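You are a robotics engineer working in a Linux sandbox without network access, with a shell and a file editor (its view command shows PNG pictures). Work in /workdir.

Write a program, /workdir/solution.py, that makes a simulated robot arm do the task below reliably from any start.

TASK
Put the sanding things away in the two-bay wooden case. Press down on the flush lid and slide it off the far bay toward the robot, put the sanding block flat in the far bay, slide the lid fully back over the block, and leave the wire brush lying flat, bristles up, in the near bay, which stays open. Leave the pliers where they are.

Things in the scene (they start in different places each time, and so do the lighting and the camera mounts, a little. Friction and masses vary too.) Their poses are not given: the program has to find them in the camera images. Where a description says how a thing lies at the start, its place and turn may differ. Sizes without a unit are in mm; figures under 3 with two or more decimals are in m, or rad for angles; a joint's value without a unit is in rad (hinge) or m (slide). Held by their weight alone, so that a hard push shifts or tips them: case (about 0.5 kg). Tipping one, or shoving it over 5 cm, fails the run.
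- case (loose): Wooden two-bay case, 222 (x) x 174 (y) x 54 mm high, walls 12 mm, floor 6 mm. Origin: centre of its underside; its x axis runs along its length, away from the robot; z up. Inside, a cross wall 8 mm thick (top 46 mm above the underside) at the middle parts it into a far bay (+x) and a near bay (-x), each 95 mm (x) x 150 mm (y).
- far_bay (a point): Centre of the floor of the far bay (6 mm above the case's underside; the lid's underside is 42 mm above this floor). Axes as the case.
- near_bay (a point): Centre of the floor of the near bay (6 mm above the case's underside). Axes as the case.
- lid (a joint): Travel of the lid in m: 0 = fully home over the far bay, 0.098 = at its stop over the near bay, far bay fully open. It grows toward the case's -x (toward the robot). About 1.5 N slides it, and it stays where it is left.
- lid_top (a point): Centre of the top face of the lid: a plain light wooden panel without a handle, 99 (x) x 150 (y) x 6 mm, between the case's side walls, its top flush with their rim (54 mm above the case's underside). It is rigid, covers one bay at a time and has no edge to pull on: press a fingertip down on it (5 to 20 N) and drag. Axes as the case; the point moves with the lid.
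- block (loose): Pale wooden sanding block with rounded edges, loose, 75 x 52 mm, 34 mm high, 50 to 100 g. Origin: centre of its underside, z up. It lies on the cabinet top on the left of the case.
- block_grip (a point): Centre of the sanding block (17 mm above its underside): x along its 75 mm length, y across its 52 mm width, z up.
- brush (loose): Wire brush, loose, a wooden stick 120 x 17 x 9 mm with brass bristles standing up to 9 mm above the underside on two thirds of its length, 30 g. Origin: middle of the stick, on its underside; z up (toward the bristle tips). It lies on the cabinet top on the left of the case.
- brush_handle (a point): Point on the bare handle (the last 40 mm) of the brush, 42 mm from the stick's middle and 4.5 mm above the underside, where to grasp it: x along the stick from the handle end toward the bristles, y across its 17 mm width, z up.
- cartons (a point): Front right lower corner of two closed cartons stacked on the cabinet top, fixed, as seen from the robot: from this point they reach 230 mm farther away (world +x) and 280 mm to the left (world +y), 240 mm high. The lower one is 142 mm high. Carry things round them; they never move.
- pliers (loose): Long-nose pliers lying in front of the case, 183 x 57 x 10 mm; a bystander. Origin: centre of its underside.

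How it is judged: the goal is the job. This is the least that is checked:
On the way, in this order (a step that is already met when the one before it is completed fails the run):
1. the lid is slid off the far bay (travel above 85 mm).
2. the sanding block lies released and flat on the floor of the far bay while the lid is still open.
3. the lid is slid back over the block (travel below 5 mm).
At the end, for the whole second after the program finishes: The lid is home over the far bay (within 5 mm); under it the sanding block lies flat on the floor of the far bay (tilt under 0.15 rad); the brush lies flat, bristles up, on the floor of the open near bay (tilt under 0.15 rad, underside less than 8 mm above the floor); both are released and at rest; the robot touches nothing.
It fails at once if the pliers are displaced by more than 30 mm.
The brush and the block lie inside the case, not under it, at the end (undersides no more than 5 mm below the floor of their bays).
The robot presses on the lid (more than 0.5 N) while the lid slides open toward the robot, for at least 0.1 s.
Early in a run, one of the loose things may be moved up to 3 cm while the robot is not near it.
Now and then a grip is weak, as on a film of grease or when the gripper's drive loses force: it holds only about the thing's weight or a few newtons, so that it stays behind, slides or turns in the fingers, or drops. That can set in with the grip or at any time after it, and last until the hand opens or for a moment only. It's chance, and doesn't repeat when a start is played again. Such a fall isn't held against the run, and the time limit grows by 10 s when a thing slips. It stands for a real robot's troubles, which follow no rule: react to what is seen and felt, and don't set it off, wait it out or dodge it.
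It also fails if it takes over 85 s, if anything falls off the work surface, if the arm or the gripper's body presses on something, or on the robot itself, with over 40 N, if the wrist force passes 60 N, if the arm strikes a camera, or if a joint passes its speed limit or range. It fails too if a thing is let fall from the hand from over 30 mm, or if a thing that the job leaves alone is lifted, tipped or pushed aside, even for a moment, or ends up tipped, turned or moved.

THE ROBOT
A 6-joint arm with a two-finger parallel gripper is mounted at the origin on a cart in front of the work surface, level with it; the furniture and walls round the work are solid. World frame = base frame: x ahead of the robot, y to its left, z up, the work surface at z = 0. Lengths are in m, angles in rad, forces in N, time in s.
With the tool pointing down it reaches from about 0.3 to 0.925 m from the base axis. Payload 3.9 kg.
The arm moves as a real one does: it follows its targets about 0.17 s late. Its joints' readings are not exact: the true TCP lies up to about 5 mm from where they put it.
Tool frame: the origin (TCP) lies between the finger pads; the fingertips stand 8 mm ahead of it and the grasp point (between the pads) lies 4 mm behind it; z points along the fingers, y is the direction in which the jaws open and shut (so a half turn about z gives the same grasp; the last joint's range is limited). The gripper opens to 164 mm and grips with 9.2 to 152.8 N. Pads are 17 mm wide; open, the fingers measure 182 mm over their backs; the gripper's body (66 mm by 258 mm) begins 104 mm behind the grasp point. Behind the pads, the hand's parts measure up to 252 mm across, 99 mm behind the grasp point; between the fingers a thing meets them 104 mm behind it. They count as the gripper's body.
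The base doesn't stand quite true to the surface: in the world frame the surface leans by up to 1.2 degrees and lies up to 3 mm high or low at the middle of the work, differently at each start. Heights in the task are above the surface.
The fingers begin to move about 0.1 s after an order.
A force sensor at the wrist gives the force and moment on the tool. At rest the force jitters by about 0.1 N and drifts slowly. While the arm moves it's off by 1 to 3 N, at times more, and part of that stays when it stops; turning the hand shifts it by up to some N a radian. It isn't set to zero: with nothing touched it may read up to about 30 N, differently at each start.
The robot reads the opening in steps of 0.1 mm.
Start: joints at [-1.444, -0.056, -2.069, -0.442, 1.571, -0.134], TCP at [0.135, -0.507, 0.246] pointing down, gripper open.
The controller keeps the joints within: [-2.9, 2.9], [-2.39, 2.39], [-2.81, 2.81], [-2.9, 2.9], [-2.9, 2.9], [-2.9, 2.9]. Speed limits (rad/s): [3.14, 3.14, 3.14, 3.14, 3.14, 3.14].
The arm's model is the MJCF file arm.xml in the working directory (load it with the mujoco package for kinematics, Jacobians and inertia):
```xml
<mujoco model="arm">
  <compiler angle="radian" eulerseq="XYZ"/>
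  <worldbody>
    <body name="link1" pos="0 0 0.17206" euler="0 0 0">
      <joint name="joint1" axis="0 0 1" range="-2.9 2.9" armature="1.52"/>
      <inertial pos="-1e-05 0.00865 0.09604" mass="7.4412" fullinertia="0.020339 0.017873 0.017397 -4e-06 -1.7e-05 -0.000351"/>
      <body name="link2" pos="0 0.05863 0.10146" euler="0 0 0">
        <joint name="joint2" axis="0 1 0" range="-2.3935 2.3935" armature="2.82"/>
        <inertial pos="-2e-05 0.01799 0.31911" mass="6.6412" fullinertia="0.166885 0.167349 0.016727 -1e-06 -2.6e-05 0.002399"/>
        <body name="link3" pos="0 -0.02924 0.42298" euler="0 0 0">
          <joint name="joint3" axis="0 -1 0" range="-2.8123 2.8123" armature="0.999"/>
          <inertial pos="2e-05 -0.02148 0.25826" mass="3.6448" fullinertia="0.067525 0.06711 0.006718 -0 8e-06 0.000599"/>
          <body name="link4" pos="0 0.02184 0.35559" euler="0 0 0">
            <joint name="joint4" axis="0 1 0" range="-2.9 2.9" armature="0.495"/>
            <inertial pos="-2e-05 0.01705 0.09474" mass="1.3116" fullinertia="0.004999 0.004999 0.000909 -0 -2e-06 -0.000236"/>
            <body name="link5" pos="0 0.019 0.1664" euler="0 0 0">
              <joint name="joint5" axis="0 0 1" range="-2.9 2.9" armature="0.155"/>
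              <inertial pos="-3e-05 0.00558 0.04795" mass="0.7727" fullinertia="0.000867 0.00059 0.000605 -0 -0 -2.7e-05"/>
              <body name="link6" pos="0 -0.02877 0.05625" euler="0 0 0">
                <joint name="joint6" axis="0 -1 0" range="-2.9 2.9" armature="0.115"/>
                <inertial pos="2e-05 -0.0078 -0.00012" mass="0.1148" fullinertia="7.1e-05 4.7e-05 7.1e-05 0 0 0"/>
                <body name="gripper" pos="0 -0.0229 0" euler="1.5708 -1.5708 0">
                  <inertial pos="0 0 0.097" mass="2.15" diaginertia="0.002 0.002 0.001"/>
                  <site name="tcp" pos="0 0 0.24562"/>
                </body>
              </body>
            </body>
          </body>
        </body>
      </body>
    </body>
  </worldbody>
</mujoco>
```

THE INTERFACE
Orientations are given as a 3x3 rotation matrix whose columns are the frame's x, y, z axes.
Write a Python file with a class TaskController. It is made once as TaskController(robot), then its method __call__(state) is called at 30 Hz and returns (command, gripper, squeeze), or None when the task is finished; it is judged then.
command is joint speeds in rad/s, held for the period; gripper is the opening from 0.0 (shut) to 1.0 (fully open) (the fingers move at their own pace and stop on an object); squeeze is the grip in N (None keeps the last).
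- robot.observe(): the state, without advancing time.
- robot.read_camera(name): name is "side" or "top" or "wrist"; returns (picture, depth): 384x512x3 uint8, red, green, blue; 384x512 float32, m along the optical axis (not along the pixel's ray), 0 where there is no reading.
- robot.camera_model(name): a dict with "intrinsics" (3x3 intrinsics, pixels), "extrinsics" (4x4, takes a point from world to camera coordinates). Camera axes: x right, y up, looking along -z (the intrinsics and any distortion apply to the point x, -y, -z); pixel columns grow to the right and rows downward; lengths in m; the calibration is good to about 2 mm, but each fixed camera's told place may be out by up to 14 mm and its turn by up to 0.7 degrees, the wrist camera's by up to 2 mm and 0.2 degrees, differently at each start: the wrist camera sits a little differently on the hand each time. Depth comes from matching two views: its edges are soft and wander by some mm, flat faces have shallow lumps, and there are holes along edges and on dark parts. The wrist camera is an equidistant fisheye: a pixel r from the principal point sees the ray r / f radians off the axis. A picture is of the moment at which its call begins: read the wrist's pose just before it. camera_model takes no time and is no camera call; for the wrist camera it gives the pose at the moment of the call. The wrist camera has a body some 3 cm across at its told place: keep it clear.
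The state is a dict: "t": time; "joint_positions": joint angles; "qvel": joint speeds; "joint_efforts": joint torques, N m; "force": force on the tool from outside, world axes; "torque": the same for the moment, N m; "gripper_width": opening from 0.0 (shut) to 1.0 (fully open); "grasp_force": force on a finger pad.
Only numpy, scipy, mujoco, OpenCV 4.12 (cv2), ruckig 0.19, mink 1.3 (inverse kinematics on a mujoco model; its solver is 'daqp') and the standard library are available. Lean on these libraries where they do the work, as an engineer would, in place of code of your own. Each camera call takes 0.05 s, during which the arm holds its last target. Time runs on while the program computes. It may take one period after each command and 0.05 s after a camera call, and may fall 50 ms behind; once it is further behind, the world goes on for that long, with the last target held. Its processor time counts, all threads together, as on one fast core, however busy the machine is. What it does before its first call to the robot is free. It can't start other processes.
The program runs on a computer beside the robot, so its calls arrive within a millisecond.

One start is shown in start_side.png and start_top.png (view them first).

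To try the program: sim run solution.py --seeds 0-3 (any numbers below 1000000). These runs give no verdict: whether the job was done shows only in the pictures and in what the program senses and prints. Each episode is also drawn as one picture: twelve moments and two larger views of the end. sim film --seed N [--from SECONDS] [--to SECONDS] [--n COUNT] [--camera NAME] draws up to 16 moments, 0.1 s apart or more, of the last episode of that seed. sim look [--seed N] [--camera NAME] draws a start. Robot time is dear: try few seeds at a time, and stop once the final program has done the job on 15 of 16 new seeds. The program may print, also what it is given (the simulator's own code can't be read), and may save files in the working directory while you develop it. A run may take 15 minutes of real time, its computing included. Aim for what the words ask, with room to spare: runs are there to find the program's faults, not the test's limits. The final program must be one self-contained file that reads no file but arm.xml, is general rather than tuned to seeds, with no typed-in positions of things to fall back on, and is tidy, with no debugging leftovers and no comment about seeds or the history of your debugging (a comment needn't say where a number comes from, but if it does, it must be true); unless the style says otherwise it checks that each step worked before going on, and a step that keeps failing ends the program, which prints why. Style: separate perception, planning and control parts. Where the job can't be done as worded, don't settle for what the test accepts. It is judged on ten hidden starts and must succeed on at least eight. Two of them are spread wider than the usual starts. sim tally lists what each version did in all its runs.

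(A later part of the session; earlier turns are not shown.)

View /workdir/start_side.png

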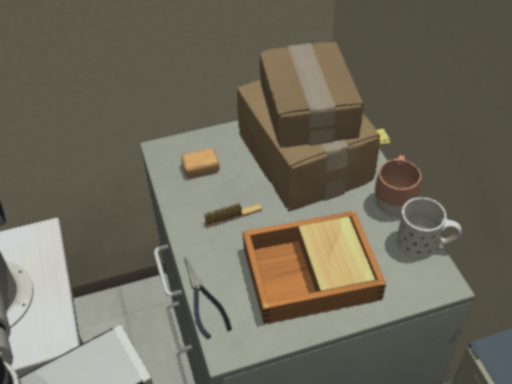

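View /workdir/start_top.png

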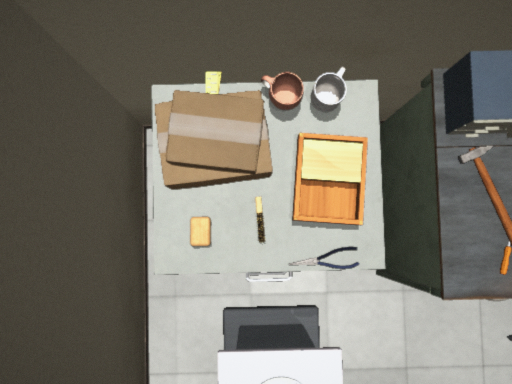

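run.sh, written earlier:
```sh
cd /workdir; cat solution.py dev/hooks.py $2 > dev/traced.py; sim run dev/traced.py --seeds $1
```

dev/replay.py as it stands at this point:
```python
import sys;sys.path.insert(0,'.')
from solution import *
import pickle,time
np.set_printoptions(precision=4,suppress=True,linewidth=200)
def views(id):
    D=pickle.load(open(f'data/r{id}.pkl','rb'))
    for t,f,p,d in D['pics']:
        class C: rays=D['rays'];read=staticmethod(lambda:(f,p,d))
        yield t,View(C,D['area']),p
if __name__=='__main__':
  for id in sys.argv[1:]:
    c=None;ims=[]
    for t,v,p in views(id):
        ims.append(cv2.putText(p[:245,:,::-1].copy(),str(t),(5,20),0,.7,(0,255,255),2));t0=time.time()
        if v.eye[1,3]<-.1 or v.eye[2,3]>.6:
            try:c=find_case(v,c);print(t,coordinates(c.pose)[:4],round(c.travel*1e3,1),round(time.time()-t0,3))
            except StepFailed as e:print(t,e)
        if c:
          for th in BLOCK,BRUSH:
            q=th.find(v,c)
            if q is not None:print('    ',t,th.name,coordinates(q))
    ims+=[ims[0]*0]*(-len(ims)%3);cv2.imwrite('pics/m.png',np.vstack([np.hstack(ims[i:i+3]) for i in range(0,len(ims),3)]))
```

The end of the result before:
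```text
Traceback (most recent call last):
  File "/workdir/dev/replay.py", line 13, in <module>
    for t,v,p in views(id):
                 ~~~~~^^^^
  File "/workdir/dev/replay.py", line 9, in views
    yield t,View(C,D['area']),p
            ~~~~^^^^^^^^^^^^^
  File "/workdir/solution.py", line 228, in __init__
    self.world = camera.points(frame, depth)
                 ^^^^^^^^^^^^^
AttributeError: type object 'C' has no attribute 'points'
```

```bash
cd /workdir; sed -i "s/class C: rays=D\['rays'\];read=staticmethod(lambda:(f,p,d))/C=Camera.__new__(Camera);C.rays=D['rays'];C.read=lambda:(f,p,d)/" dev/replay.py; python dev/replay.py 387671
```

View /workdir/pics/m.png

```text
2.02 [ 0.6066 -0.1552  0.0036 -0.1816] 2.3 0.035
3.33 [ 0.6073 -0.1523  0.0048 -0.1847] 2.3 0.033
     3.33 block [ 0.5206  0.0053  0.0011 -0.7825 -0.018   0.0018]
     3.33 brush [ 0.4457  0.2767 -0.003   2.9439  0.016   0.0084]
4.73 [ 0.6046 -0.1542  0.0036 -0.1826] 2.1 0.04
     4.73 block [ 0.5196  0.0032 -0.0003 -0.7515 -0.0192  0.0005]
11.18 [ 0.603  -0.154   0.0036 -0.1833] 97.5 0.044
     11.18 block [ 0.52    0.003  -0.0002 -0.7504 -0.0188  0.0002]
     12.33 block [ 0.5207  0.0053  0.0011 -0.7884 -0.018   0.0027]
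     12.33 brush [ 0.4457  0.2775 -0.0037  2.9702  0.0163  0.0083]
     18.07 block [ 0.5219  0.006   0.001  -0.7847 -0.0184  0.0031]
     18.07 brush [ 0.4451  0.2766 -0.0034  2.9689  0.0168  0.0081]
27.43 [ 0.6032 -0.154   0.0036 -0.1821] 97.6 0.06
     27.43 block [ 0.654  -0.1651  0.0098  1.4336  0.0106 -0.0155]
27.62 [ 0.6032 -0.1539  0.0036 -0.1817] 97.7 0.056
     27.62 block [ 0.6544 -0.1656  0.0099  1.374   0.0101 -0.016 ]
33.93 [ 0.6041 -0.1541  0.0036 -0.1826] 0.1 0.042
     35.62 brush [ 0.4496  0.2776 -0.0014  2.991   0.0165  0.0038]
     40.77 brush [ 0.4494  0.279  -0.0015  2.9628  0.0167  0.0037]
     45.95 brush [ 0.4496  0.2789 -0.0016  2.9662  0.0167  0.0035]
57.92 [ 0.5996 -0.154   0.0035 -0.1914] 0.1 0.045
     57.92 brush [ 0.5503 -0.145   0.0079  1.3703  0.0097 -0.0163]
58.1 [ 0.5995 -0.1541  0.0035 -0.1918] -0.1 0.047
     58.1 brush [ 0.5511 -0.1452  0.0079  1.3683  0.0097 -0.0164]
```

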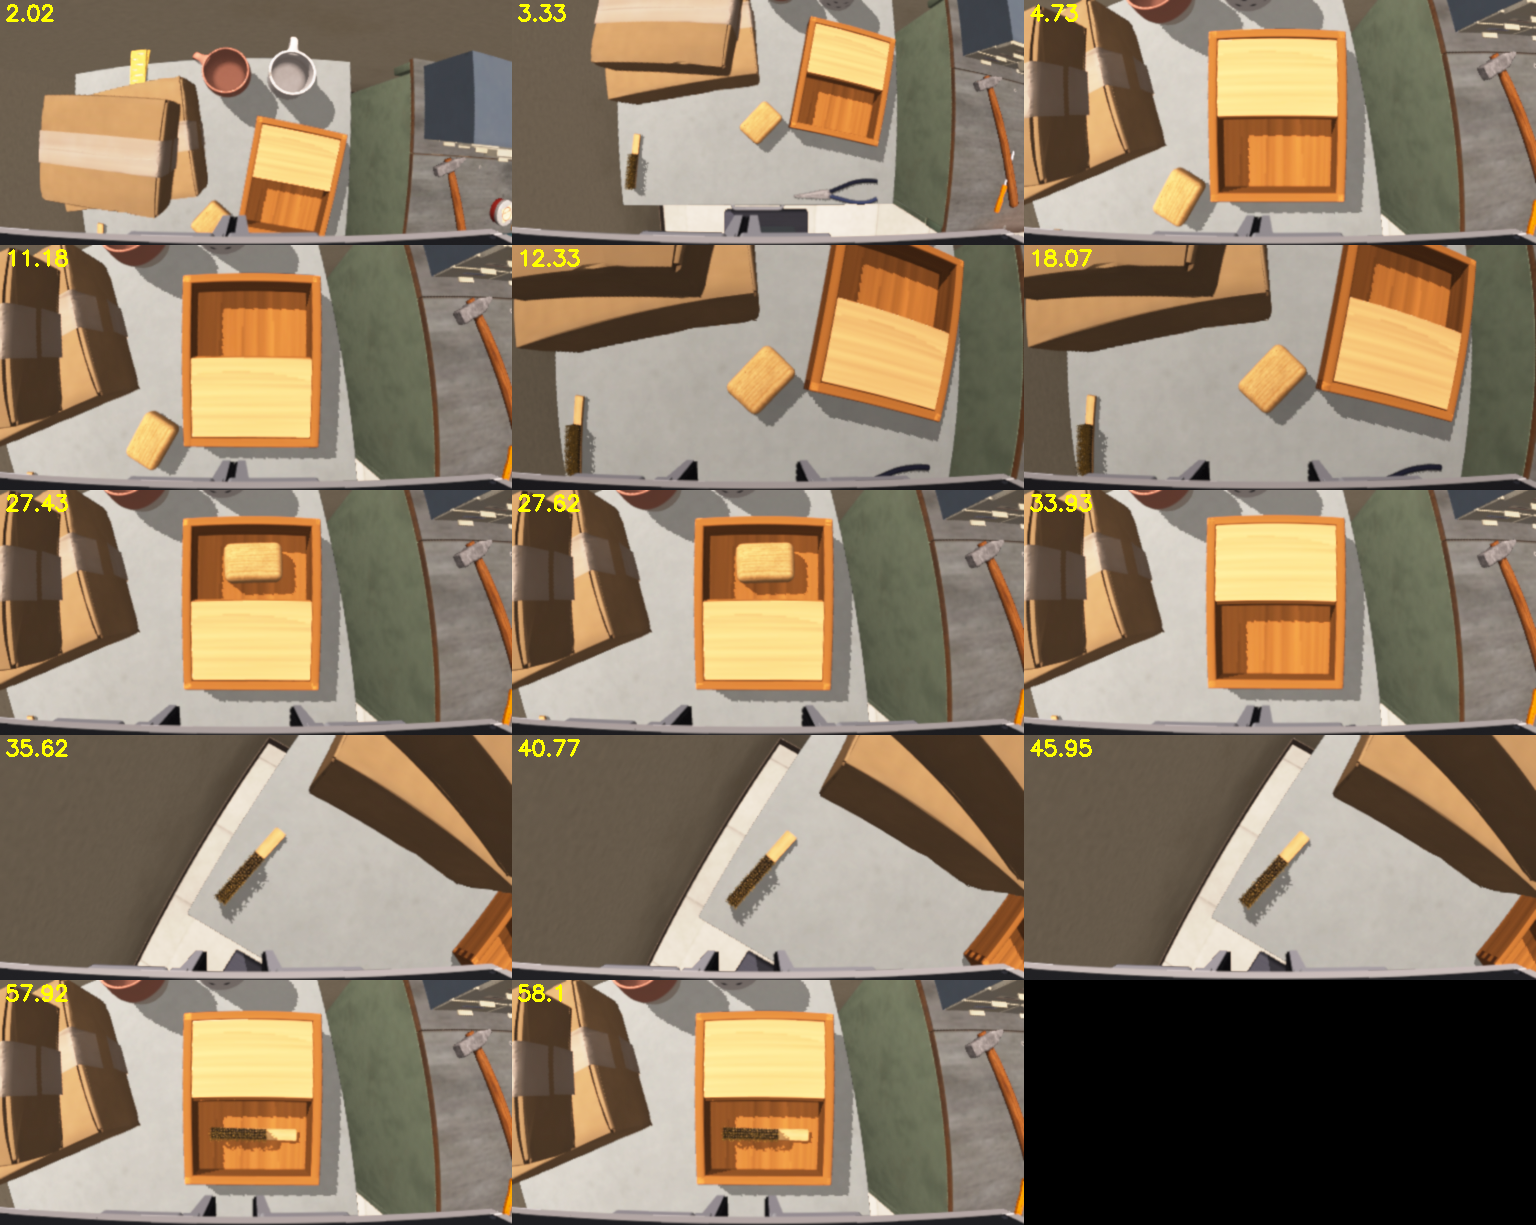

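```bash
cd /workdir; bash dev/run.sh 0-3
```

```text
seed 0: ran (43.8 s)
  peaks (forces smoothed over 0.04 s; joint_speed as a share of its limit): {'wrist_N': 12.55, 'joint_speed': 0.71}
  printed:
    3.3 case [ 0.5897 -0.1446  0.007  -0.1834] lid 1.2
    3.3 block (array([ 0.4491,  0.1708,  0.0091,  0.0932, -0.0069,  0.0118]), 'margin -244.7', 'z -1.0')
    3.3 brush (array([ 0.4705,  0.0239,  0.0078,  2.8155,  0.0015, -0.0136]), 'margin -109.5', 'z -0.6')
    4.62 case [ 0.5875 -0.148   0.0067 -0.1866] lid 0.9
    11.97 case [ 0.5851 -0.1476  0.0067 -0.185 ] lid 97.2
    13.45 block (array([ 0.4482,  0.1744,  0.0093,  0.1715, -0.0082,  0.0133]), 'margin -253.8', 'z 0.1')
      plan 0.03s [ 0.1715 -0.0082  0.0133] [-0.185  -0.0047  0.0116] 0.052 0.078 clr [0.03 0.03 0.02]
    23.6 case [ 0.5853 -0.1477  0.0067 -0.1852] lid 97.4
    23.6 block (array([ 0.6372, -0.1583,  0.0123, -0.1365, -0.0051,  0.0114]), 'margin 7.3', 'z 5.4')
    23.78 case [ 0.5852 -0.1477  0.0067 -0.1853] lid 97.4
    30.33 case [ 0.5867 -0.1479  0.0068 -0.1857] lid -0.1
    31.55 brush (array([ 0.4692,  0.0253,  0.0073,  2.8227,  0.0024, -0.0139]), 'margin -109.0', 'z -0.5')
      plan 0.02s [-0.3213 -0.1724  0.0141] [-1.7573 -0.1583  0.0048] 0.017 0.043 clr [0.0282 0.03   0.02  ]
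    42.27 case [ 0.5867 -0.1478  0.0067 -0.1847] lid -0.0
    42.27 brush (array([ 0.5368, -0.1392,  0.0116,  1.3845, -0.0118, -0.0051]), 'margin 14.3', 'z 5.1')
    42.45 case [ 0.5867 -0.1479  0.0067 -0.1853] lid -0.0
    Done: the block is under the closed lid and the brush lies in the near bay.
    id 180157 herr -3.8 max shift 0.8 {263, 2479}
seed 1: ran (43.47 s)
  peaks (forces smoothed over 0.04 s; joint_speed as a share of its limit): {'wrist_N': 13.19, 'joint_speed': 0.56}
  printed:
    3.3 case [ 0.6078 -0.1307 -0.0016  0.1908] lid 2.5
    3.3 block (array([ 0.4936,  0.2262, -0.0014, -0.2566,  0.0096, -0.0039]), 'margin -336.7', 'z -0.5')
    3.3 brush (array([ 0.4274,  0.1464, -0.001 ,  3.0788, -0.0101,  0.0019]), 'margin -254.5', 'z -0.9')
    4.62 case [ 0.605  -0.1327 -0.0002  0.1865] lid 2.5
    11.27 case [ 0.6032 -0.133  -0.0002  0.1877] lid 97.7
    12.88 block (array([ 0.4841,  0.2074,  0.0011, -0.2117,  0.01  , -0.0013]), 'margin -320.2', 'z 1.6')
      plan 0.03s [-0.2117  0.01   -0.0013] [ 0.1877  0.011  -0.0024] 0.052 0.078 clr [0.03   0.03   0.0088]
    23.38 case [ 0.6031 -0.1331 -0.0002  0.1867] lid 97.1
    23.38 block (array([ 0.6602, -0.1474,  0.0048,  0.1173,  0.0108, -0.0031]), 'margin 6.4', 'z 5.5')
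    23.57 case [ 0.6031 -0.133  -0.0002  0.1867] lid 97.2
    30.15 case [ 0.6041 -0.1329 -0.0002  0.188 ] lid -0.0
    31.63 brush (array([ 0.4295,  0.1452,  0.0021,  3.0886, -0.0099,  0.0005]), 'margin -253.4', 'z 1.7')
      plan 0.02s [-0.053   0.0099 -0.0005] [-1.3827 -0.0025 -0.0112] 0.017 0.043 clr [0.03 0.03 0.02]
    41.93 case [ 0.6042 -0.1329 -0.0002  0.1861] lid -0.5
    41.93 brush (array([ 0.5536, -0.1415,  0.0058,  1.7704,  0.0023,  0.0113]), 'margin 14.0', 'z 5.4')
    42.12 case [ 0.6043 -0.1328 -0.0002  0.1864] lid -0.4
    Done: the block is under the closed lid and the brush lies in the near bay.
    id 180224 herr 1.8 max shift 0.8 {250, 2510}
seed 2: ran (23.02 s, 0.06 s of it while the program computed)
  peaks (forces smoothed over 0.04 s; joint_speed as a share of its limit): {'wrist_N': 57.97, 'joint_speed': 0.56}
  printed:
    3.43 case [ 0.6373 -0.1365  0.0049 -0.1684] lid 5.9
    3.43 block (array([ 0.4903,  0.1601,  0.0052, -0.4477, -0.0049,  0.0142]), 'margin -241.8', 'z -1.3')
    3.43 brush (array([ 0.4607,  0.0125,  0.0041,  2.8684,  0.0073, -0.0131]), 'margin -160.6', 'z -0.6')
    4.84 case [ 0.6347 -0.139   0.0033 -0.1597] lid 3.6
    12.09 case [ 0.6321 -0.1387  0.0033 -0.1597] lid 97.5
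    13.54 block (array([ 0.4889,  0.166 ,  0.0056, -0.4618, -0.0049,  0.0176]), 'margin -239.0', 'z 1.1')
      plan 0.02s [-0.4648 -0.1748  0.0178] [-0.1615 -0.1792  0.011 ] 0.052 0.078 clr [0.0278 0.0279 0.02  ]
    19.2 s: attempt 1 to put the block away failed: the hand ran into something.
    20.48 block (array([ 0.4883,  0.0855,  0.0304,  1.2552, -0.0168,  1.5631]), 'margin -187.2', 'z 26.6')
      no plan 0.00s
    20.5 s: attempt 2 to put the block away failed: the block lies so that no grasp has room.
    21.49 block (array([ 0.4852,  0.0819,  0.0305,  1.2909, -0.0148,  1.5627]), 'margin -188.3', 'z 26.7')
      no plan 0.00s
    21.5 s: attempt 3 to put the block away failed: the block lies so that no grasp has room.
    21.68 block (array([ 0.4862,  0.0827,  0.0305,  1.2159, -0.0154,  1.564 ]), 'margin -190.2', 'z 26.7')
      no plan 0.00s
    21.7 s: attempt 4 to put the block away failed: the block lies so that no grasp has room.
    Stopped: could not put the block away: the block lies so that no grasp has room.
    id 180219 herr -4.2 max shift 0.7 {2309}
seed 3: ran (45.23 s, 0.07 s of it while the program computed)
  peaks (forces smoothed over 0.04 s; joint_speed as a share of its limit): {'wrist_N': 11.74, 'joint_speed': 0.68}
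  printed:
    3.2 case [ 0.6448 -0.1735  0.0066  0.0353] lid 5.5
    3.2 block (array([ 0.4695,  0.2059,  0.0033, -0.1215, -0.026 ,  0.0086]), 'margin -341.9', 'z -0.7')
    3.2 brush (array([ 0.4714,  0.1355,  0.003 ,  3.0664,  0.0263, -0.0074]), 'margin -254.9', 'z -0.7')
    4.58 case [ 0.6463 -0.1768  0.0055  0.0402] lid 7.8
    12.07 case [ 0.6439 -0.1769  0.0054  0.0391] lid 97.2
    13.72 block (array([ 0.4507,  0.2117,  0.0026, -0.1764, -0.0241,  0.0131]), 'margin -354.3', 'z 0.8')
      plan 0.03s [-0.1764 -0.0241  0.0131] [ 0.0391 -0.0262  0.0025] 0.052 0.078 clr [0.03   0.03   0.0154]
    24.57 case [ 0.6437 -0.1769  0.0054  0.0393] lid 96.6
    24.57 block (array([ 0.6937, -0.1759,  0.012 ,  0.054 , -0.0266,  0.0026]), 'margin 8.3', 'z 5.3')
    24.75 case [ 0.6441 -0.1769  0.0055  0.0393] lid 97.3
    31.37 case [ 0.6454 -0.1768  0.0054  0.0398] lid 0.2
    32.88 brush (array([ 0.474 ,  0.1372,  0.0025,  3.0639,  0.0252, -0.0095]), 'margin -261.1', 'z 0.3')
      plan 0.02s [-0.0793 -0.1952  0.0097] [-1.5354 -0.167   0.0265] 0.017 0.043 clr [0.03 0.03 0.02]
    43.7 case [ 0.6455 -0.1768  0.0055  0.0394] lid -0.4
    43.7 brush (array([ 0.5943, -0.1801,  0.0096,  1.6276, -0.0022, -0.0261]), 'margin 13.6', 'z 5.5')
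    43.88 case [ 0.6456 -0.1769  0.0055  0.0391] lid -0.4
    Done: the block is under the closed lid and the brush lies in the near bay.
    id 180121 herr -4.2 max shift 0.8 {2549, 255}
seed 0 drawn, picture: /workdir/pics/film_7_0.png
seed 1 drawn, picture: /workdir/pics/film_7_1.png
seed 2 drawn, picture: /workdir/pics/film_7_2.png
seed 3 drawn, picture: /workdir/pics/film_7_3.png
4 run
```

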